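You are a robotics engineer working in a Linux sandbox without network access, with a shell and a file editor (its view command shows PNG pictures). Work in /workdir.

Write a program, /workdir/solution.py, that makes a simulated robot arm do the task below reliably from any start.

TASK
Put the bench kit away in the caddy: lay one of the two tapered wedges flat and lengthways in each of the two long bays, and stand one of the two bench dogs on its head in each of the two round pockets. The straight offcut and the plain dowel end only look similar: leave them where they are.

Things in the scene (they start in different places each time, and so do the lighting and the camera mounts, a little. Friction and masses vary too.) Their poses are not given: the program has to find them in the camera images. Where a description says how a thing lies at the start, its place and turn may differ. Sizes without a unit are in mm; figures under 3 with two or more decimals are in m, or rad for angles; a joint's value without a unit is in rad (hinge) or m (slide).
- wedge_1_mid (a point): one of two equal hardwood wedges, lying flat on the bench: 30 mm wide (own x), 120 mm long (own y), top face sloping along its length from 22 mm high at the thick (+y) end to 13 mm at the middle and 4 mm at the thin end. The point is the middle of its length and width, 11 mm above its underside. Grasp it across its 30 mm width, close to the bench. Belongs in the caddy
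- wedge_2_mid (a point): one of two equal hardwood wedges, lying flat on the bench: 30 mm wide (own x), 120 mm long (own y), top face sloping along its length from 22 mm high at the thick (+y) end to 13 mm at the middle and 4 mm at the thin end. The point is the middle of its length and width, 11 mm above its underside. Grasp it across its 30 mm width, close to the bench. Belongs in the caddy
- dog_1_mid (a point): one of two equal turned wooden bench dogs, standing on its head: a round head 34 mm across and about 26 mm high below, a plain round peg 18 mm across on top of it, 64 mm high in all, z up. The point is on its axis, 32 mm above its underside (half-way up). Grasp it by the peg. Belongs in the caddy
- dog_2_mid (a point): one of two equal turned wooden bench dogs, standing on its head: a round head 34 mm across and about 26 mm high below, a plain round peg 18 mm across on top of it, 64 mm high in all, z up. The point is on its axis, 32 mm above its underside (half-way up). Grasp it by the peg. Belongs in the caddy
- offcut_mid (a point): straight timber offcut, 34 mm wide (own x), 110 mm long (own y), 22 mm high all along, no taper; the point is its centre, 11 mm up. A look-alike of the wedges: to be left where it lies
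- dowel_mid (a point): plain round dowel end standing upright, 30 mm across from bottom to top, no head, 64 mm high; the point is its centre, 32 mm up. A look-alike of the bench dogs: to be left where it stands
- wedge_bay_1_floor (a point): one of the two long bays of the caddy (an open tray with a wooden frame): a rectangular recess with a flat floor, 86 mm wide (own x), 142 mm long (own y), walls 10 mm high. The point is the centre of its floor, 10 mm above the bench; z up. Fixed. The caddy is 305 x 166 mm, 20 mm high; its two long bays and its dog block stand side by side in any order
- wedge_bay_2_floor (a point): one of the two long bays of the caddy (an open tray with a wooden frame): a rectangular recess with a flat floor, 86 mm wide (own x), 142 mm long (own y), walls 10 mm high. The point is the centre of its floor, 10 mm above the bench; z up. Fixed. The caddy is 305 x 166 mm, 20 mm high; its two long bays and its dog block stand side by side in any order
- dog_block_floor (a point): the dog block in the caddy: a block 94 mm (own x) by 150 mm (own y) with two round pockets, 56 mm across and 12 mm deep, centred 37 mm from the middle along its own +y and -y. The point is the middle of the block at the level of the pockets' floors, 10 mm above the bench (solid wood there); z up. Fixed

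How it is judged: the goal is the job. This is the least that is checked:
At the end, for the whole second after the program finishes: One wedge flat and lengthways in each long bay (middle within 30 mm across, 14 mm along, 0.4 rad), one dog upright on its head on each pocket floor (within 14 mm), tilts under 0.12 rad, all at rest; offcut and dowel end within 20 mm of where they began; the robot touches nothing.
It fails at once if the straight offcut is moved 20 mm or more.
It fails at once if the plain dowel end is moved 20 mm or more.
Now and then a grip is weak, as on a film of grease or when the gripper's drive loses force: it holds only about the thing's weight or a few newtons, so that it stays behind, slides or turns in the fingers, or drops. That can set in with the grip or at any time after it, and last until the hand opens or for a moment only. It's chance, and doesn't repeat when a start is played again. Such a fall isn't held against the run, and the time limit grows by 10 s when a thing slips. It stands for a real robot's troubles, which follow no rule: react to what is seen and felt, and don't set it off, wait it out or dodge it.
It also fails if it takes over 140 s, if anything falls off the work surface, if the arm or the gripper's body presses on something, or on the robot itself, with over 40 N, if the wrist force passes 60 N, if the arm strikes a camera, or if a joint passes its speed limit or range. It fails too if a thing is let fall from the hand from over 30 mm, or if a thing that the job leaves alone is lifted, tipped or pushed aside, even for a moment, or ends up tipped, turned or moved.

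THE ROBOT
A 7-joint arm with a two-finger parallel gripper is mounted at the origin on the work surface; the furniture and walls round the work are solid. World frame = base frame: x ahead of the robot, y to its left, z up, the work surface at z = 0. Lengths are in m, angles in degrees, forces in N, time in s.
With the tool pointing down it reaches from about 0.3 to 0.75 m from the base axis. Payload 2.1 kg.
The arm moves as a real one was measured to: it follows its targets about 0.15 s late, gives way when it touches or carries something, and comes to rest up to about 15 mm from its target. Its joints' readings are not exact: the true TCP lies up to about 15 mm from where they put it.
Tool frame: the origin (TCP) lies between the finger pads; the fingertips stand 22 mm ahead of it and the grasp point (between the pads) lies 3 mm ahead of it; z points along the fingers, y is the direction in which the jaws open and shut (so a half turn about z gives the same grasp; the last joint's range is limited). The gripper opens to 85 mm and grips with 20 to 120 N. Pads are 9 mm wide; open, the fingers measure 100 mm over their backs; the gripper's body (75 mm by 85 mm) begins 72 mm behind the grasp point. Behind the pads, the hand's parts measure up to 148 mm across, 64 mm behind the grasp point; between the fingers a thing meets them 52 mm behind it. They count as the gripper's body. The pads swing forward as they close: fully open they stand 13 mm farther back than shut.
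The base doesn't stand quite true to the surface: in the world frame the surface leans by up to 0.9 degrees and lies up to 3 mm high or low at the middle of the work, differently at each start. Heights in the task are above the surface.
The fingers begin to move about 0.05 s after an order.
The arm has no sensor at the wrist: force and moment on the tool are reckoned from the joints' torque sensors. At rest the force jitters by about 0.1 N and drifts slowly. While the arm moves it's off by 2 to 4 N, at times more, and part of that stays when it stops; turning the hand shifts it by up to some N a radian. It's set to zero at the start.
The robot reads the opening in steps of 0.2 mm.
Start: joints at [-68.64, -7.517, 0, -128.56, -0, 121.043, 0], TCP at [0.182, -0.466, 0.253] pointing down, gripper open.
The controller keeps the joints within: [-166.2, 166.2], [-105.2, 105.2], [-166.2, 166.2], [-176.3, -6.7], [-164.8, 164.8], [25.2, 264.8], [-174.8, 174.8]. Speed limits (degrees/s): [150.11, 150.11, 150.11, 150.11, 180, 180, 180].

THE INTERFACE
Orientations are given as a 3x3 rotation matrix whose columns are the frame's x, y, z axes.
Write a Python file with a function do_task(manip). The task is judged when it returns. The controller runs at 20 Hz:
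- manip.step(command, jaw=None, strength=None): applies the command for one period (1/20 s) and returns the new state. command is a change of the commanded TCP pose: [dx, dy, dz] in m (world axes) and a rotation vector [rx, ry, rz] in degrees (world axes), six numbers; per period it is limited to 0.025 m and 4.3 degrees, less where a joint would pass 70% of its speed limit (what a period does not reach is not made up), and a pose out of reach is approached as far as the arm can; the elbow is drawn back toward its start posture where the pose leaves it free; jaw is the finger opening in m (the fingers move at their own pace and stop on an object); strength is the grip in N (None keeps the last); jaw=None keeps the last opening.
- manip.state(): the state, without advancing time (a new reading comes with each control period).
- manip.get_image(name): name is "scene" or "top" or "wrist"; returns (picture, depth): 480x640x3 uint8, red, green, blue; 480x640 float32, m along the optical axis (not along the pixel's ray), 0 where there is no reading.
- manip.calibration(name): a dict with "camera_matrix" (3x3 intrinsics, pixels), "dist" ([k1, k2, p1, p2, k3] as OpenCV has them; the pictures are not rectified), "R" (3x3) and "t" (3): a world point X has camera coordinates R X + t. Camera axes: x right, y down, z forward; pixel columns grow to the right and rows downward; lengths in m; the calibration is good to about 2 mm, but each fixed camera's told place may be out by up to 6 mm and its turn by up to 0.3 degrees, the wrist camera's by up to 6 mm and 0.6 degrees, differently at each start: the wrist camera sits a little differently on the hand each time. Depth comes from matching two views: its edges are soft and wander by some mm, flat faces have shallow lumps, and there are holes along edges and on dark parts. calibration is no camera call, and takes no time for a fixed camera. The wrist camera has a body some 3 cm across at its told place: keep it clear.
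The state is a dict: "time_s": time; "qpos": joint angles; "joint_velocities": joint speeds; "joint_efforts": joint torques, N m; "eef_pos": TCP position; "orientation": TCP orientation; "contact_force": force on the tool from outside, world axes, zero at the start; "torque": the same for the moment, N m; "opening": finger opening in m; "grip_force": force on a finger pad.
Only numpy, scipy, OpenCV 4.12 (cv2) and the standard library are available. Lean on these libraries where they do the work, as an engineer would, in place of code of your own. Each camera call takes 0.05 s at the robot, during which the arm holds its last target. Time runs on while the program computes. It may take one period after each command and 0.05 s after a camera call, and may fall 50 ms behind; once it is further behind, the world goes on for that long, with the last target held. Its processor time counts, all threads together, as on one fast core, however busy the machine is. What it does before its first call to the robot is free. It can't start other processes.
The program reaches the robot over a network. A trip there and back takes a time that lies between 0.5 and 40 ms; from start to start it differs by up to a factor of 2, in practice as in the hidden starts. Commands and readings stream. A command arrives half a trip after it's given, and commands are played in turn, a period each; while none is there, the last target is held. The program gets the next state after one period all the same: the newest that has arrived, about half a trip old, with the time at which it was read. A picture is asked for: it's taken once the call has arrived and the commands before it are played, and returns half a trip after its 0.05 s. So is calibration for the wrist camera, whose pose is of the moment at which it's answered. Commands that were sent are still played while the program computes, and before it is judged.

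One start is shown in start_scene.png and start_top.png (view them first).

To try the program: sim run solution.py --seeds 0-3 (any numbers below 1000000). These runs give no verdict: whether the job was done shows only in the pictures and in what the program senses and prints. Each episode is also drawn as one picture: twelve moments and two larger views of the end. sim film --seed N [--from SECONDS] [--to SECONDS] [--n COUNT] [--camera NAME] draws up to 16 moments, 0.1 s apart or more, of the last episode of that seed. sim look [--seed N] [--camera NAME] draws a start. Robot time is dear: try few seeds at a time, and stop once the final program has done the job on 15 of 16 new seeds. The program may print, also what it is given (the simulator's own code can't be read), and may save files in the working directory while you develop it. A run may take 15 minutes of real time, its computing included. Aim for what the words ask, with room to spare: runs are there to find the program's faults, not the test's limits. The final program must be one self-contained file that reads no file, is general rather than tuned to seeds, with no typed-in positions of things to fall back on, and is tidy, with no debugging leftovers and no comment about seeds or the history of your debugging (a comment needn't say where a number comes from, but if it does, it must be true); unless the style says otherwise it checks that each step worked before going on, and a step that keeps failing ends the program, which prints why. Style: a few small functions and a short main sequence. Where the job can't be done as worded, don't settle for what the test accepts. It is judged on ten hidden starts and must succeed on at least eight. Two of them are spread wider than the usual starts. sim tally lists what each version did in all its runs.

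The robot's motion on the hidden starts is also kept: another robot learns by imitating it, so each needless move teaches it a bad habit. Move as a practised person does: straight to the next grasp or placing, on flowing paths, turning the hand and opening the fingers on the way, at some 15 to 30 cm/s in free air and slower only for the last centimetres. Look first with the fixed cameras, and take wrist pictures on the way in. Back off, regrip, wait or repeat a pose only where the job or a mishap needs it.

View /workdir/start_scene.png

View /workdir/start_top.png

```bash
cd /workdir; ls -la; sim --help; nproc; python3 -V
```

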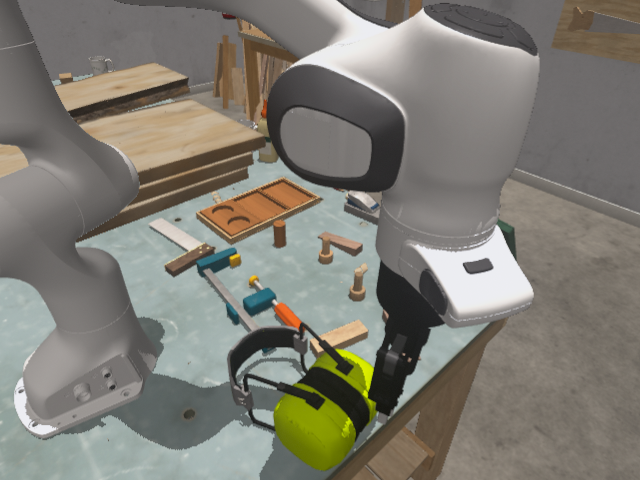

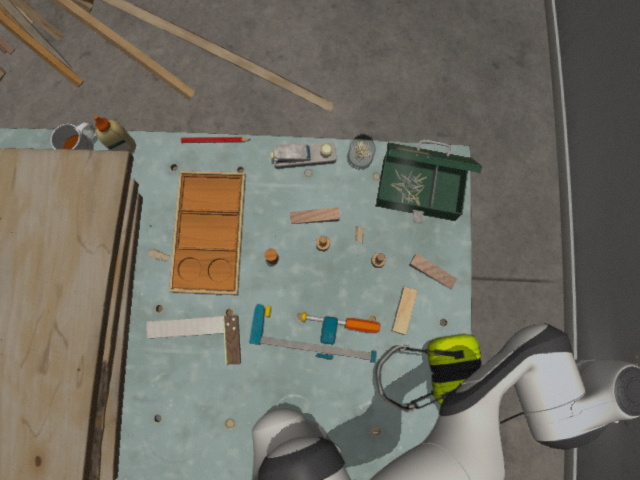

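```text
total 832
drwxr-xr-x  3 agent agent   4096 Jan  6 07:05 .
drwxr-xr-x 23 root  root    4096 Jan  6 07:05 ..
drwxr-xr-x  2 agent agent   4096 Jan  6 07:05 pics
-rw-r--r--  1 agent agent 383556 Jan  1  1970 start_scene.png
-rw-r--r--  1 agent agent 454526 Jan  1  1970 start_top.png
usage: sim [-h] {run,look,film,tally} ...

positional arguments:
  {run,look,film,tally}

options:
  -h, --help            show this help message and exit
4
Python 3.13.15
```

```bash
cd /workdir; sim run --help; sim look --help; sim film --help; ls pics; for s in 1 2 3 4 5 6; do sim look --seed $s --camera top; done; sim tally
```

```text
usage: sim run [-h] [--seeds SEEDS] [--film] program

positional arguments:
  program

options:
  -h, --help     show this help message and exit
  --seeds SEEDS
  --film
usage: sim look [-h] [--seed SEED] [--camera CAMERA]

options:
  -h, --help       show this help message and exit
  --seed SEED
  --camera CAMERA
usage: sim film [-h] [--seed SEED] [--from START] [--to STOP] [--n N]
                [--camera CAMERA]

options:
  -h, --help       show this help message and exit
  --seed SEED
  --from START
  --to STOP
  --n N
  --camera CAMERA
picture: /workdir/pics/look_1.png
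picture: /workdir/pics/look_2.png
picture: /workdir/pics/look_3.png
picture: /workdir/pics/look_4.png
picture: /workdir/pics/look_5.png
picture: /workdir/pics/look_6.png
no runs yet
```

```bash
cd /workdir; for s in 7 8 9 10 11 12; do sim look --seed $s --camera top >/dev/null; done; python3 -c "
import cv2,numpy as np
I=[cv2.imread(f'pics/look_{s}.png') for s in range(1,13)]
print(I[0].shape)
for k in range(2):
  J=I[6*k:6*k+6]
  cv2.imwrite(f'm{k}.png',np.vstack([np.hstack(J[:3]),np.hstack(J[3:])]))
"
```

View /workdir/m0.png

View /workdir/m1.png

```text
(480, 640, 3)
```

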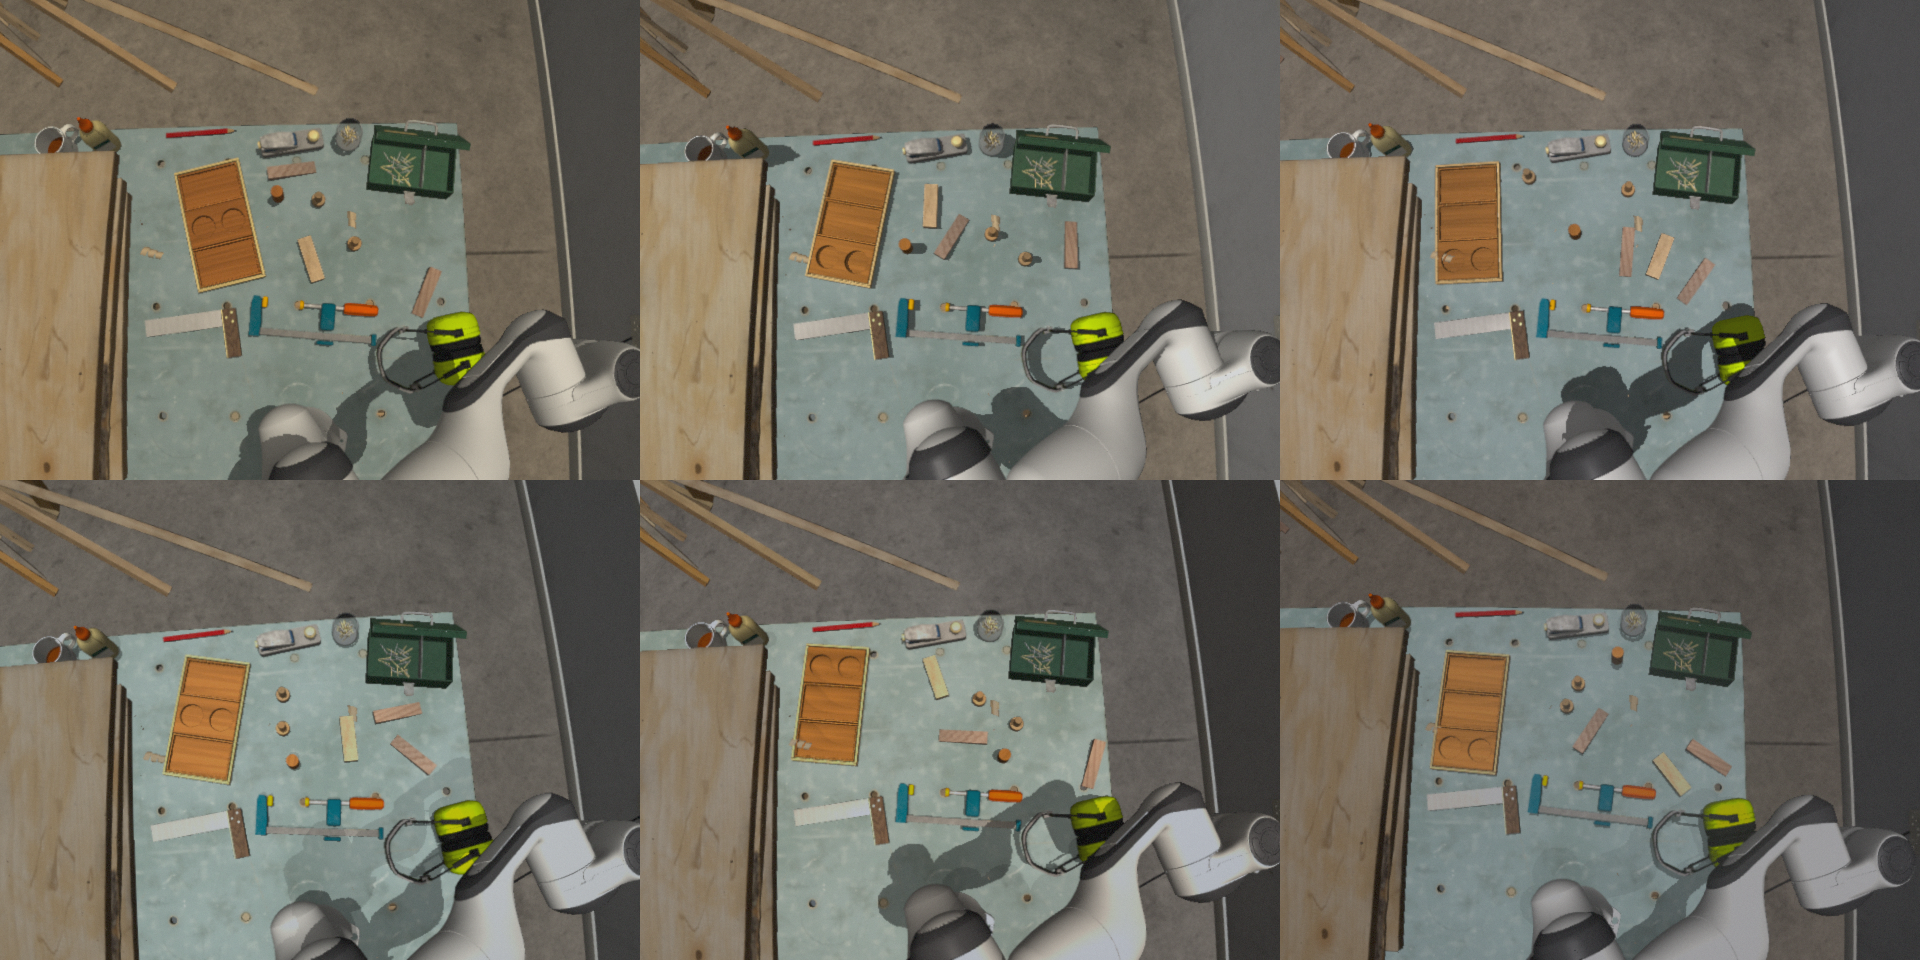

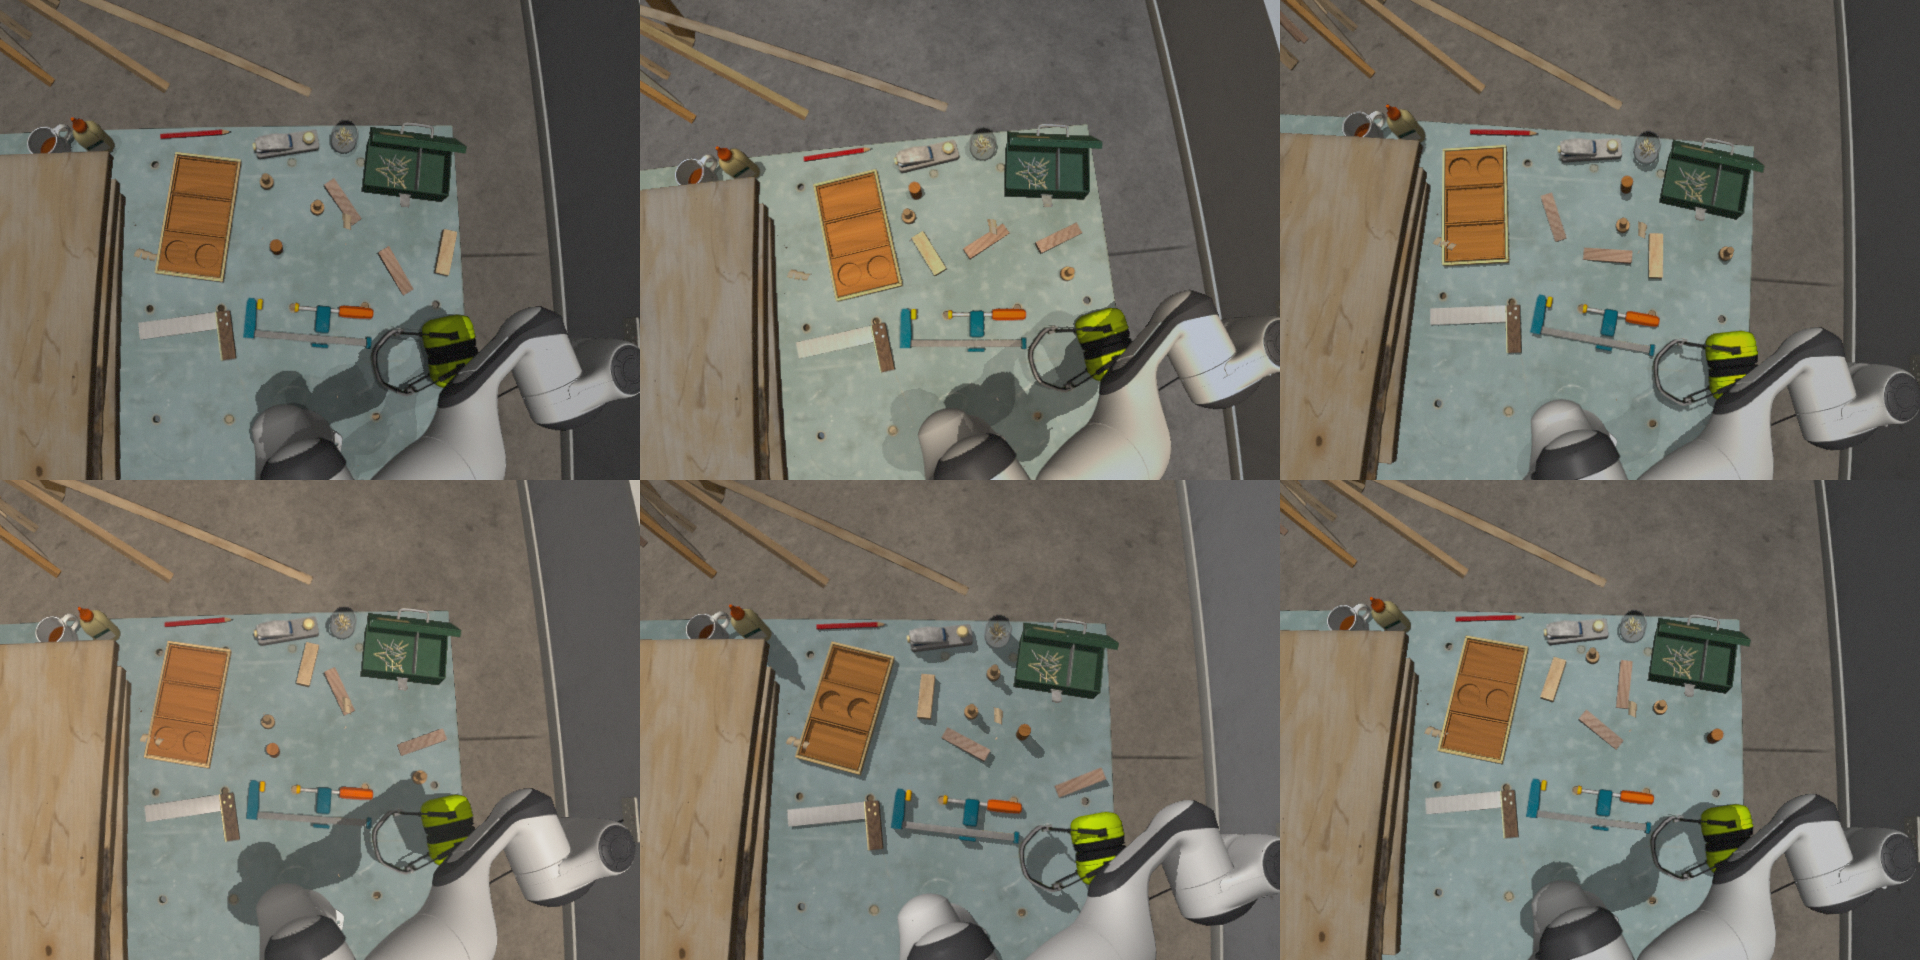

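```bash
cd /workdir; mkdir -p data; cat > cap.py <<'E'
import numpy as np, pickle, os, time
def do_task(m):
    d={}
    for n in ('top','scene','wrist'):
        d[n]=(m.get_image(n),m.calibration(n))
    d['top2']=(m.get_image('top'),m.calibration('top'))
    d['state']=m.state()
    k=len([f for f in os.listdir('/workdir/data') if f.startswith('s')])
    pickle.dump(d,open('/workdir/data/s%d.pkl'%time.time_ns(),'wb'))
    print(d['state']); 
    for n in ('top','scene','wrist'): print(n,d[n][1], -np.array(d[n][1]['R']).T@np.array(d[n][1]['t']))
E
sim run cap.py --seeds 1; ls data pics
```

```text
seed 1: ran (1.52 s)
  peaks (forces smoothed over 0.04 s; joint_speed as a share of its limit): {'wrist_N': 0.07, 'joint_speed': 0.0}
  printed:
    {'time_s': 0.225, 'qpos': array([-6.86390472e+01, -7.37541164e+00, -1.31866006e-03, -1.28543624e+02,
            7.22552975e-05,  1.21048920e+02,  8.91098316e-05]), 'joint_velocities': array([-1.55138087e-05,  6.09488647e-02,  4.06113611e-04, -3.30525548e-03,
            1.27651554e-02, -1.18931041e-02,  4.16322598e-02]), 'joint_efforts': array([  0.32322488, -26.85892858,   0.24040332,  23.47522557,
             0.69747197,   2.44933948,  -0.0658906 ]), 'eef_pos': array([ 0.18209089, -0.46560493,  0.25221857]), 'orientation': array([[ 3.64218089e-01, -9.31313381e-01, -7.54562730e-04],
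           [-9.31311360e-01, -3.64218871e-01,  1.94049420e-03],
           [-2.08203420e-03, -4.03024856e-06, -9.99997833e-01]]), 'contact_force': array([-0.05916227, -0.08889897, -0.15616555]), 'torque': array([-0.00537914, -0.00189337,  0.01174719]), 'grip_force': 0.0, 'opening': 0.085484}
    top {'camera_matrix': array([[555.32840308,   0.        , 317.76148427],
           [  0.        , 555.32840308, 230.57070358],
           [  0.        ,   0.        ,   1.        ]]), 'dist': array([-0.14525848,  0.        ,  0.        ,  0.        ,  0.        ]), 'R': array([[-0.01898458, -0.99980953,  0.00452739],
           [-0.98689001,  0.01801299, -0.16038588],
           [ 0.16027378, -0.00751289, -0.98704401]]), 't': array([-0.0180668 ,  0.48079773,  1.28421155])} [ 0.26832604 -0.01707583  1.34476828]
    scene {'camera_matrix': array([[432.13816451,   0.        , 322.26577671],
           [  0.        , 432.13816451, 240.10530223],
           [  0.        ,   0.        ,   1.        ]]), 'dist': array([-0.00283355,  0.        ,  0.        ,  0.        ,  0.        ]), 'R': array([[ 0.72015179, -0.69371799, -0.01169375],
           [-0.41061732, -0.41255696, -0.81313601],
           [ 0.55926274,  0.59038301, -0.58195626]]), 't': array([-0.38439816,  0.24999312,  0.74234223])} [-0.03568782 -0.60179376  0.63079406]
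    wrist {'camera_matrix': array([[367.29043936,   0.        , 319.78571043],
           [  0.        , 367.29043936, 242.82855525],
           [  0.        ,   0.        ,   1.        ]]), 'dist': array([-0.05744218,  0.        ,  0.        ,  0.        ,  0.        ]), 'R': array([[ 9.31467589e-01,  3.63823366e-01, -8.29819985e-04],
           [ 3.48217667e-01, -8.90848081e-01,  2.91777576e-01],
           [ 1.05416256e-01, -2.72070313e-01, -9.56485838e-01]]), 't': array([ 0.0045474 , -0.51582453,  0.26264049])} [ 0.14769689 -0.38971907  0.40172171]
1 run
data:
s1799219214049716204.pkl

pics:
look_1.png
look_10.png
look_11.png
look_12.png
look_2.png
look_3.png
look_4.png
look_5.png
look_6.png
look_7.png
look_8.png
look_9.png
```

```bash
cd /workdir; rm data/*; sed -i '/print(/d' cap.py; sed -i "/for n in ('top','scene','wrist'): print/d" cap.py; cat cap.py; sim run cap.py --seeds 1-12 | grep -c ran; i=1; for f in $(ls data/s*.pkl); do echo $f; done
cat > hm.py <<'E'
import numpy as np,cv2,pickle,glob
def cloud(depth,c):
    v,u=np.mgrid[:480,:640]
    n=cv2.undistortPoints(np.stack([u,v],-1).reshape(-1,1,2).astype(np.float32),c['camera_matrix'],c['dist']).reshape(480,640,2)
    P=np.dstack([n,np.ones((480,640))])*depth[...,None]
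    return (P-c['t'])@c['R']
if __name__=='__main__':
    F=sorted(glob.glob('data/s*.pkl'))
    d=pickle.load(open(F[0],'rb'))
    o=[]
    for n in ('top','top2'):
        (im,de),c=d[n]
        P=cloud(de,c)
        z=cv2.applyColorMap(np.clip((P[...,2]+.01)/.08*255,0,255).astype(np.uint8),cv2.COLORMAP_TURBO); z[de==0]=0
        o.append(cv2.resize(z[110:350,130:490],None,fx=2.6,fy=2.6,interpolation=0))
    a=cv2.resize(im[110:350,130:490,::-1],None,fx=2.6,fy=2.6,interpolation=cv2.INTER_CUBIC)
    w=cv2.resize(d['wrist'][0][0][...,::-1],a.shape[1::-1])
    cv2.imwrite('v.png',np.vstack([np.hstack(o),np.hstack([a,w])]))
E
python3 hm.py
```

View /workdir/v.png

```text
import numpy as np, pickle, os, time
def do_task(m):
    d={}
    for n in ('top','scene','wrist'):
        d[n]=(m.get_image(n),m.calibration(n))
    d['top2']=(m.get_image('top'),m.calibration('top'))
    d['state']=m.state()
    k=len([f for f in os.listdir('/workdir/data') if f.startswith('s')])
    pickle.dump(d,open('/workdir/data/s%d.pkl'%time.time_ns(),'wb'))
12
data/s1799219234402442530.pkl
data/s1799219239283056974.pkl
data/s1799219239498132355.pkl
data/s1799219240559671942.pkl
data/s1799219243885843591.pkl
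data/s1799219249281171655.pkl
data/s1799219249616276150.pkl
data/s1799219251509111043.pkl
data/s1799219254339818421.pkl
data/s1799219257603290787.pkl
data/s1799219257886881472.pkl
data/s1799219259268633679.pkl
```

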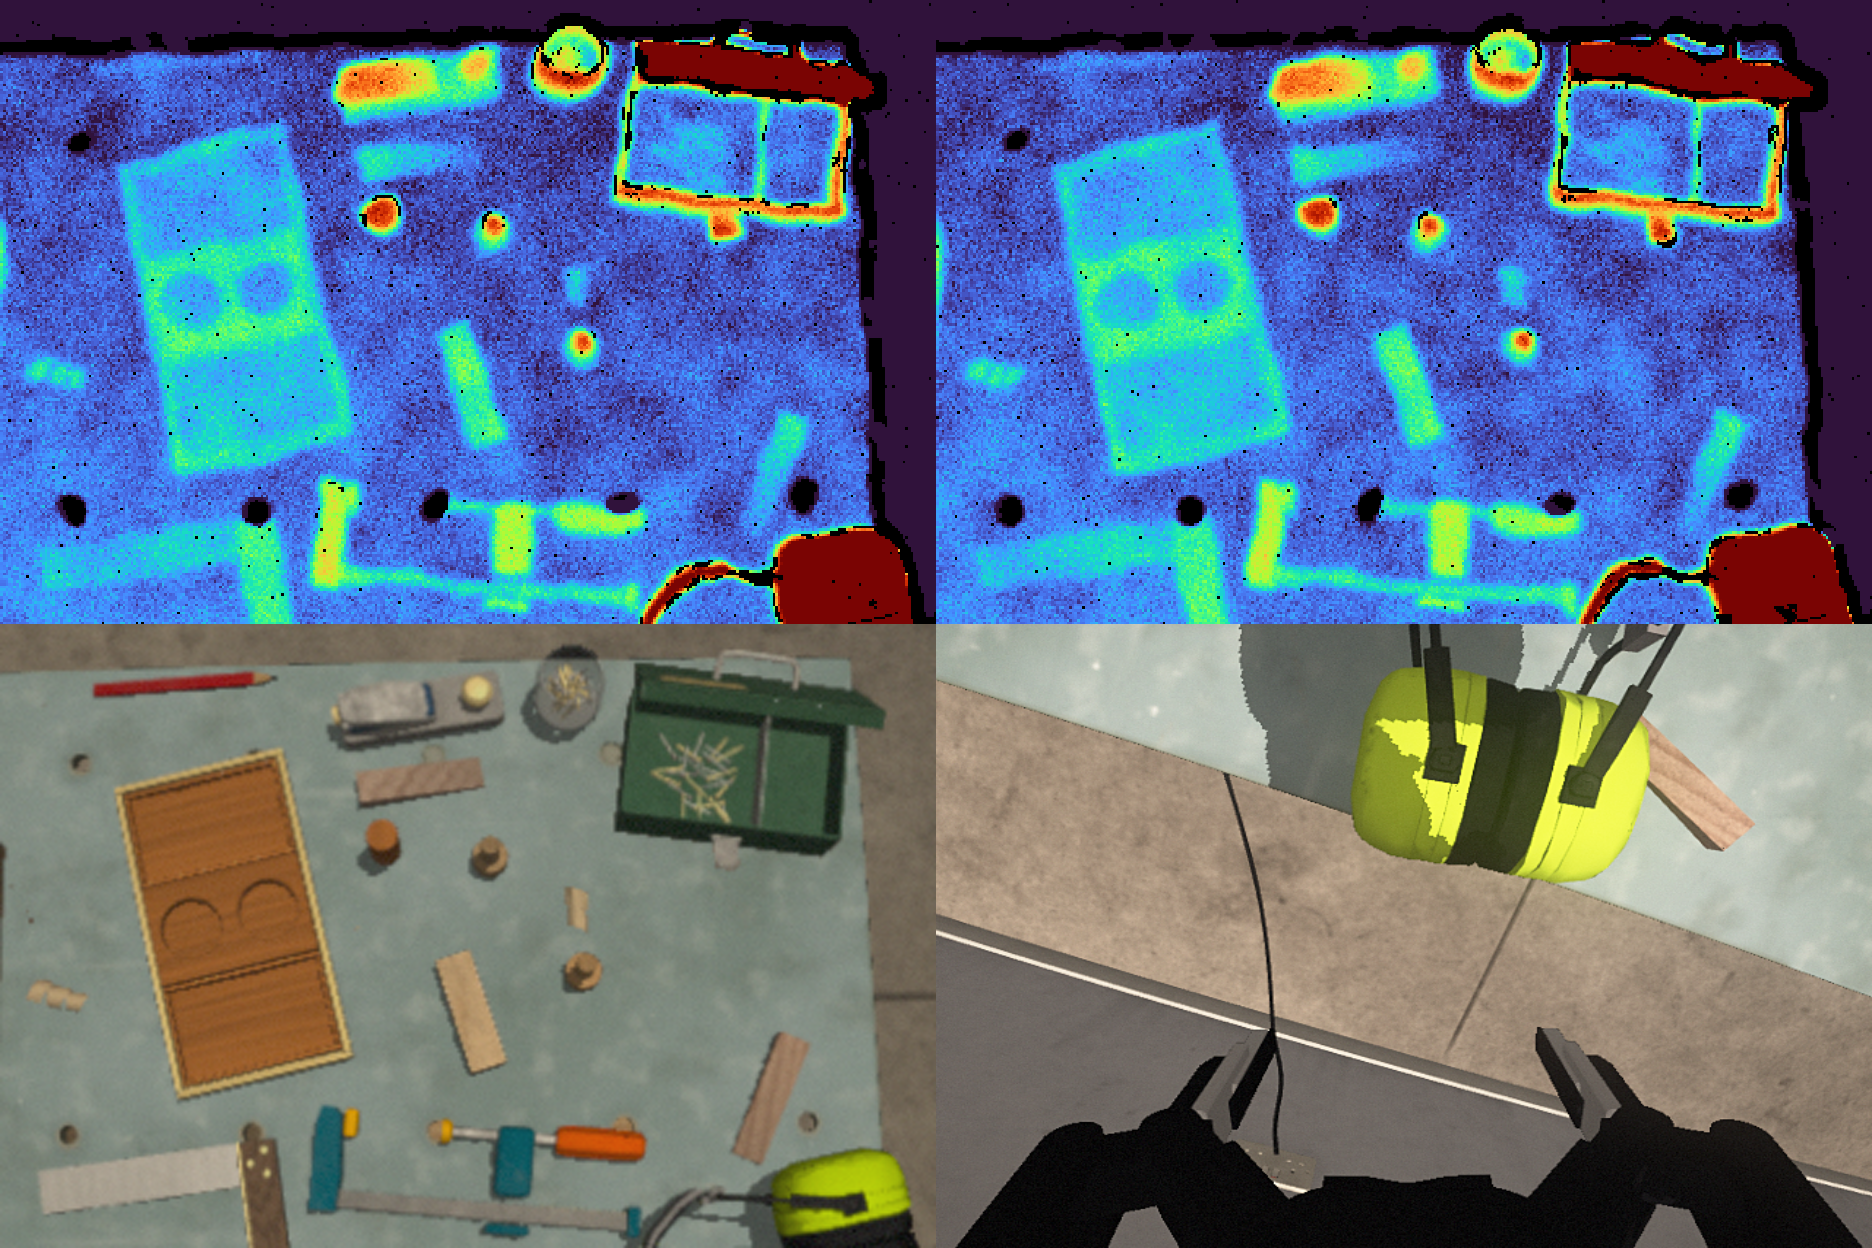

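```bash
cd /workdir; cat > a.py <<'E'
from hm import *
from scipy.spatial.transform import Rotation as Ro
np.set_printoptions(precision=4,suppress=True,linewidth=160)
F=sorted(glob.glob('data/s*.pkl'));o=[];o2=[]
for f in F:
    d=pickle.load(open(f,'rb'));s=d['state'];(im,de),c=d['wrist']
    p=s['orientation'].T@(-c['R'].T@c['t']-s['eef_pos']); R=s['orientation'].T@c['R'].T
    print(p*1000,Ro.from_matrix(R).as_euler('xyz',degrees=True),c['camera_matrix'][[0,0,1],[0,2,2]],c['dist'][0],s['time_s'],s['opening'])
    P=(cloud(de,c)-s['eef_pos'])@s['orientation']
    o.append(im[290:420,150:490,::-1]); z=cv2.applyColorMap(np.clip((P[...,2]+.04)/.08*255,0,255).astype(np.uint8),cv2.COLORMAP_TURBO); z[de==0]=0
    o2.append(z[290:420,150:490])
A=np.vstack([np.hstack([o[i],o2[i],o[i+6]]) for i in range(6)])
cv2.imwrite('v.png',cv2.resize(A,None,fx=1.8,fy=1.8))
E
python3 a.py
```

View /workdir/v.png

```text
[ -83.5116    4.3919 -149.3296] [-17.0837  -0.0477 -89.9756] [367.2904 319.7857 242.8286] -0.057442181013514504 0.225 0.085484
[ -83.5014    4.4005 -149.3454] [-17.0867  -0.0473 -89.9735] [367.2904 319.7857 242.8286] -0.057442181013514504 0.2167 0.085484
[ -83.501     4.407  -149.3434] [-17.0849  -0.0473 -89.9758] [367.2904 319.7857 242.8286] -0.057442181013514504 0.2167 0.085484
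[ -83.5018    4.3891 -149.3454] [-17.0858  -0.0477 -89.9743] [367.2904 319.7857 242.8286] -0.057442181013514504 0.2167 0.085484
[ -83.5048    4.387  -149.3402] [-17.0851  -0.0493 -89.978 ] [367.2904 319.7857 242.8286] -0.057442181013514504 0.2167 0.085484
[ -83.4988    4.3825 -149.3558] [-17.0875  -0.0463 -89.9757] [367.2904 319.7857 242.8286] -0.057442181013514504 0.2167 0.085484
[ -83.5043    4.3758 -149.3373] [-17.0855  -0.0467 -89.9756] [367.2904 319.7857 242.8286] -0.057442181013514504 0.2167 0.085484
[ -83.5063    4.4005 -149.3164] [-17.0814  -0.0466 -89.9753] [367.2904 319.7857 242.8286] -0.057442181013514504 0.2167 0.085484
[ -83.5062    4.3714 -149.3411] [-17.0854  -0.0482 -89.9778] [367.2904 319.7857 242.8286] -0.057442181013514504 0.2167 0.085484
[ -83.5047    4.3949 -149.3462] [-17.0857  -0.0477 -89.9757] [367.2904 319.7857 242.8286] -0.057442181013514504 0.2167 0.085484
[ -83.5079    4.3871 -149.3588] [-17.0871  -0.0483 -89.9768] [367.2904 319.7857 242.8286] -0.057442181013514504 0.2167 0.085484
[ -83.5032    4.3975 -149.3342] [-17.0852  -0.0484 -89.9762] [367.2904 319.7857 242.8286] -0.057442181013514504 0.2167 0.085484
```

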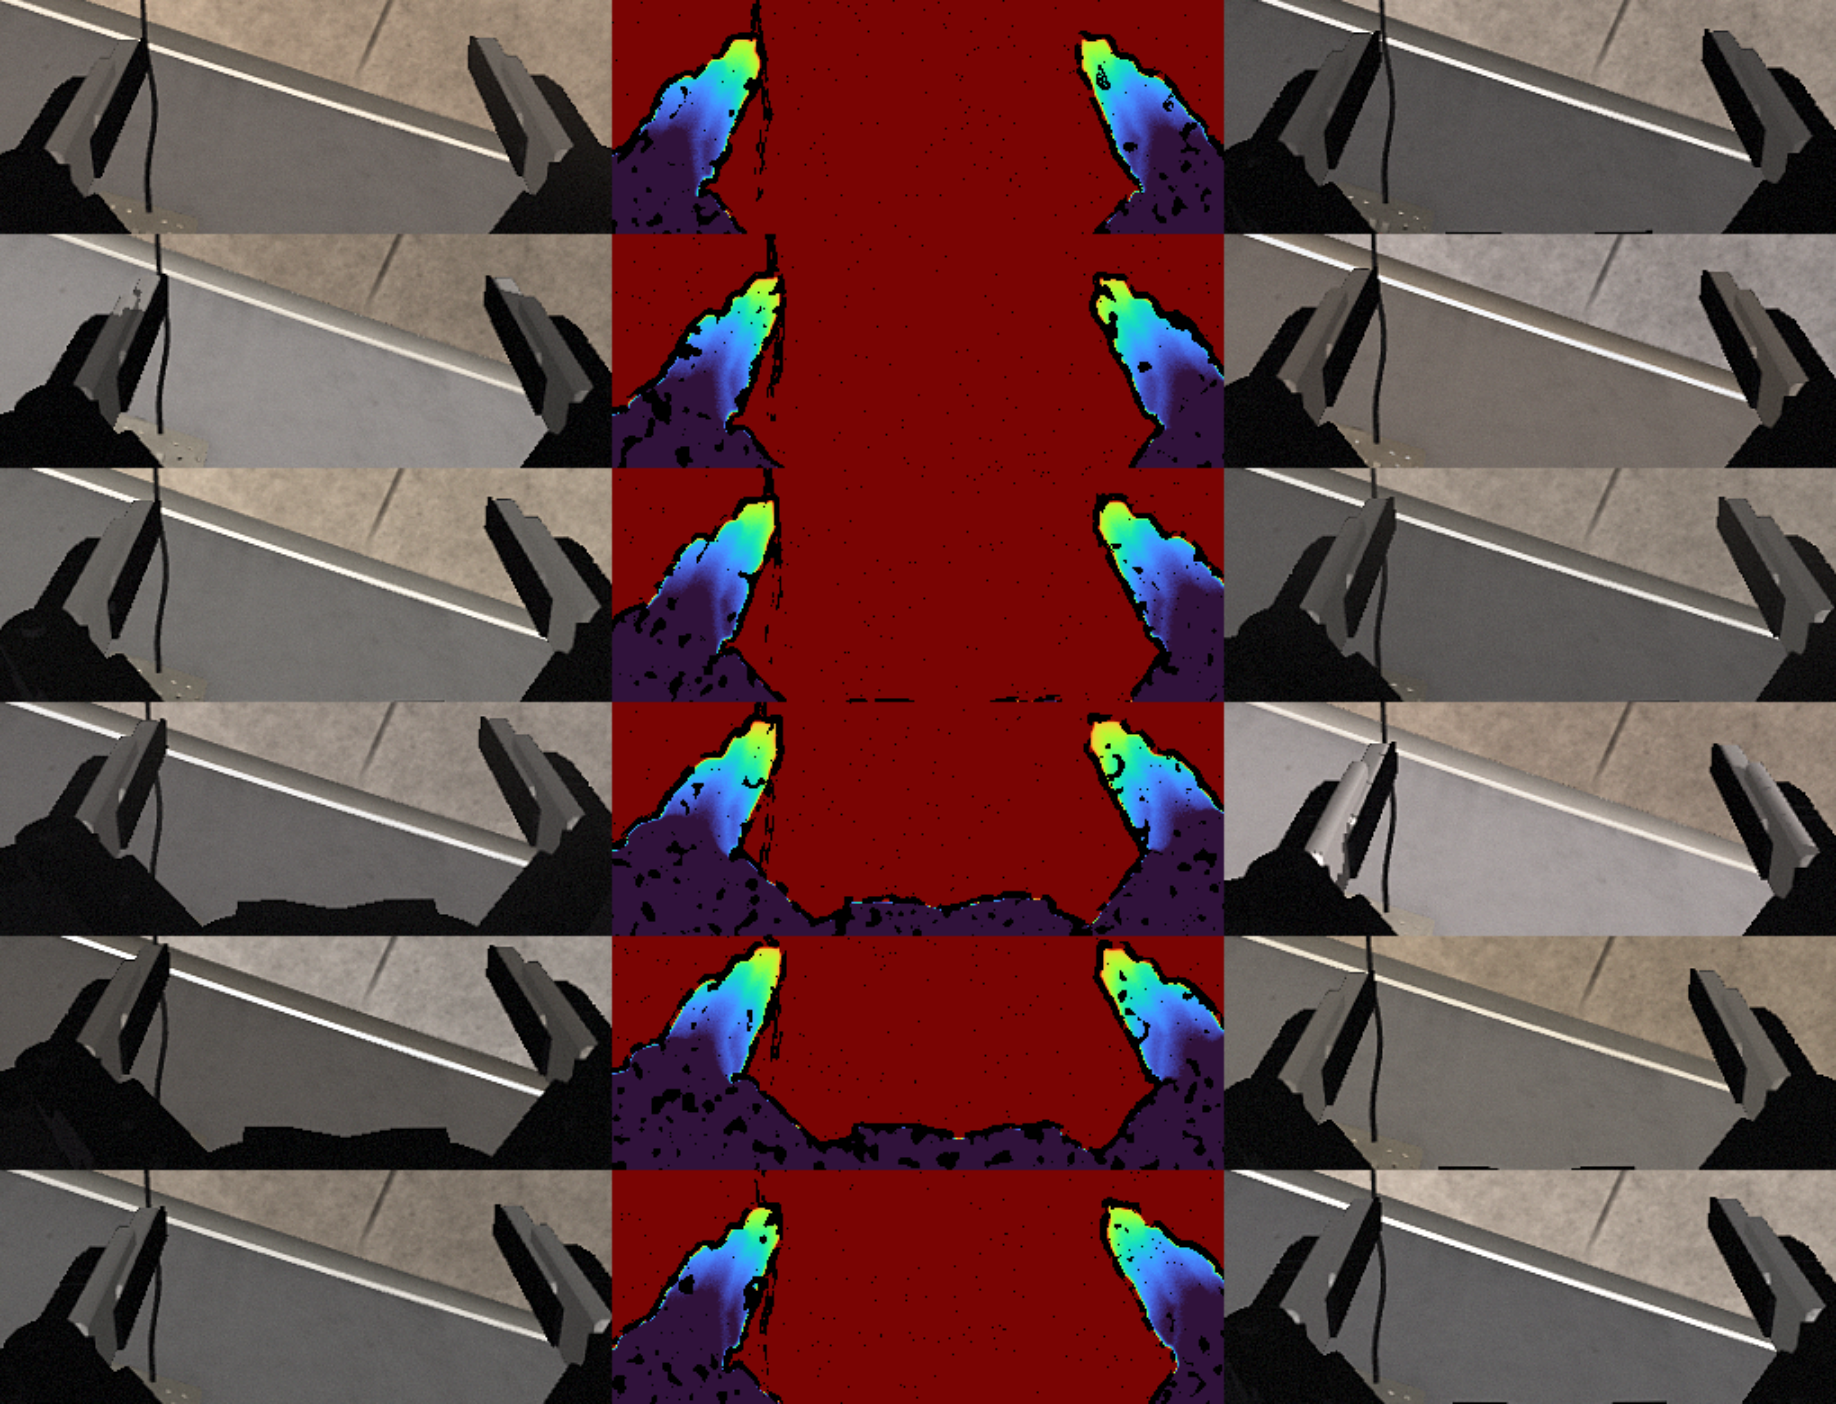

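```bash
cd /workdir; cat > a.py <<'E'
from hm import *
np.set_printoptions(precision=1,suppress=True,linewidth=160)
F=sorted(glob.glob('data/s*.pkl'));rows=[]
for k,f in enumerate(F):
    d=pickle.load(open(f,'rb'));s=d['state'];(im,de),c=d['wrist']
    P=(cloud(de,c)-s['eef_pos'])@s['orientation']*1000
    m=(de>0)&(de<.22)
    m=cv2.erode(m.astype(np.uint8),np.ones((3,3)))>0
    Q=P[m]; Q=Q[(Q[:,2]>-45)&(abs(Q[:,0])<40)]
    if k<4:
        ims=[]
        for a,b in((1,2),(0,2),(1,0)):
            I=np.full((480,640,3),255,np.uint8)
            for g in range(-80,81,10):
                cv2.line(I,(320+g*4,0),(320+g*4,480),(200,200,200) if g else (0,0,255));cv2.line(I,(0,240+g*4),(640,240+g*4),(200,200,200) if g else (0,0,255))
            I[np.clip(240+Q[:,b]*4,0,479).astype(int),np.clip(320+Q[:,a]*4,0,639).astype(int)]=0
            ims.append(I[60:340])
        rows.append(np.hstack(ims))
    r=[]
    for sg in(-1,1):
        q=Q[Q[:,1]*sg>0]; tip=np.percentile(q[q[:,2]>-25,2],98); t=q[(q[:,2]>tip-18)]
        r.append([*np.median(t,0),tip])
    r=np.array(r);print(r.ravel(),r.mean(0),r[1,1]-r[0,1])
cv2.imwrite('v.png',np.vstack(rows))
E
python3 a.py
```

View /workdir/v.png

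```text
[ -1.8 -40.3  -2.8   4.4  -1.5  48.4  -4.2   4.7] [-1.6  4.  -3.5  4.5] 88.67206823378199
[  0.6 -45.8  -6.8   3.8   0.5  43.9  -4.6   5.1] [ 0.5 -1.  -5.7  4.4] 89.74422327260062
[ -3.7 -44.1  -6.2   3.6  -3.9  43.5  -7.2   2.2] [-3.8 -0.3 -6.7  2.9] 87.64976745812393
[ -5.1 -43.9   1.2   9.4  -4.6  44.4  -1.7   8.3] [-4.8  0.3 -0.3  8.8] 88.31192573631996
[ -7.3 -45.9  -0.3   8.3  -8.   42.5  -2.2   7.9] [-7.6 -1.7 -1.2  8.1] 88.3954985655837
[ -3.4 -46.2  -8.4   1.6  -3.2  43.1  -8.1   1.1] [-3.3 -1.5 -8.3  1.3] 89.36534494858347
[ -3.9 -42.   -5.6   4.1  -3.4  45.8  -6.    4.8] [-3.6  1.9 -5.8  4.5] 87.81184992219984
[ -1.6 -42.2  -5.8   4.8  -2.5  46.1  -5.    4.5] [-2.1  2.  -5.4  4.6] 88.3778509693736
[ -3.8 -46.2  -6.8   3.1  -4.   41.6  -5.2   4.4] [-3.9 -2.3 -6.   3.7] 87.84928855469809
[  1.2 -45.7  -1.5   7.4   0.6  42.7  -2.1   7.9] [ 0.9 -1.5 -1.8  7.6] 88.3465059961744
[ -0.3 -40.6  -1.8   7.9  -0.1  48.5  -1.2   6.8] [-0.2  3.9 -1.5  7.4] 89.06413233077447
[ -5.9 -43.6  -6.9   2.2  -5.9  45.   -7.2   1.6] [-5.9  0.7 -7.   1.9] 88.61521649406338
```

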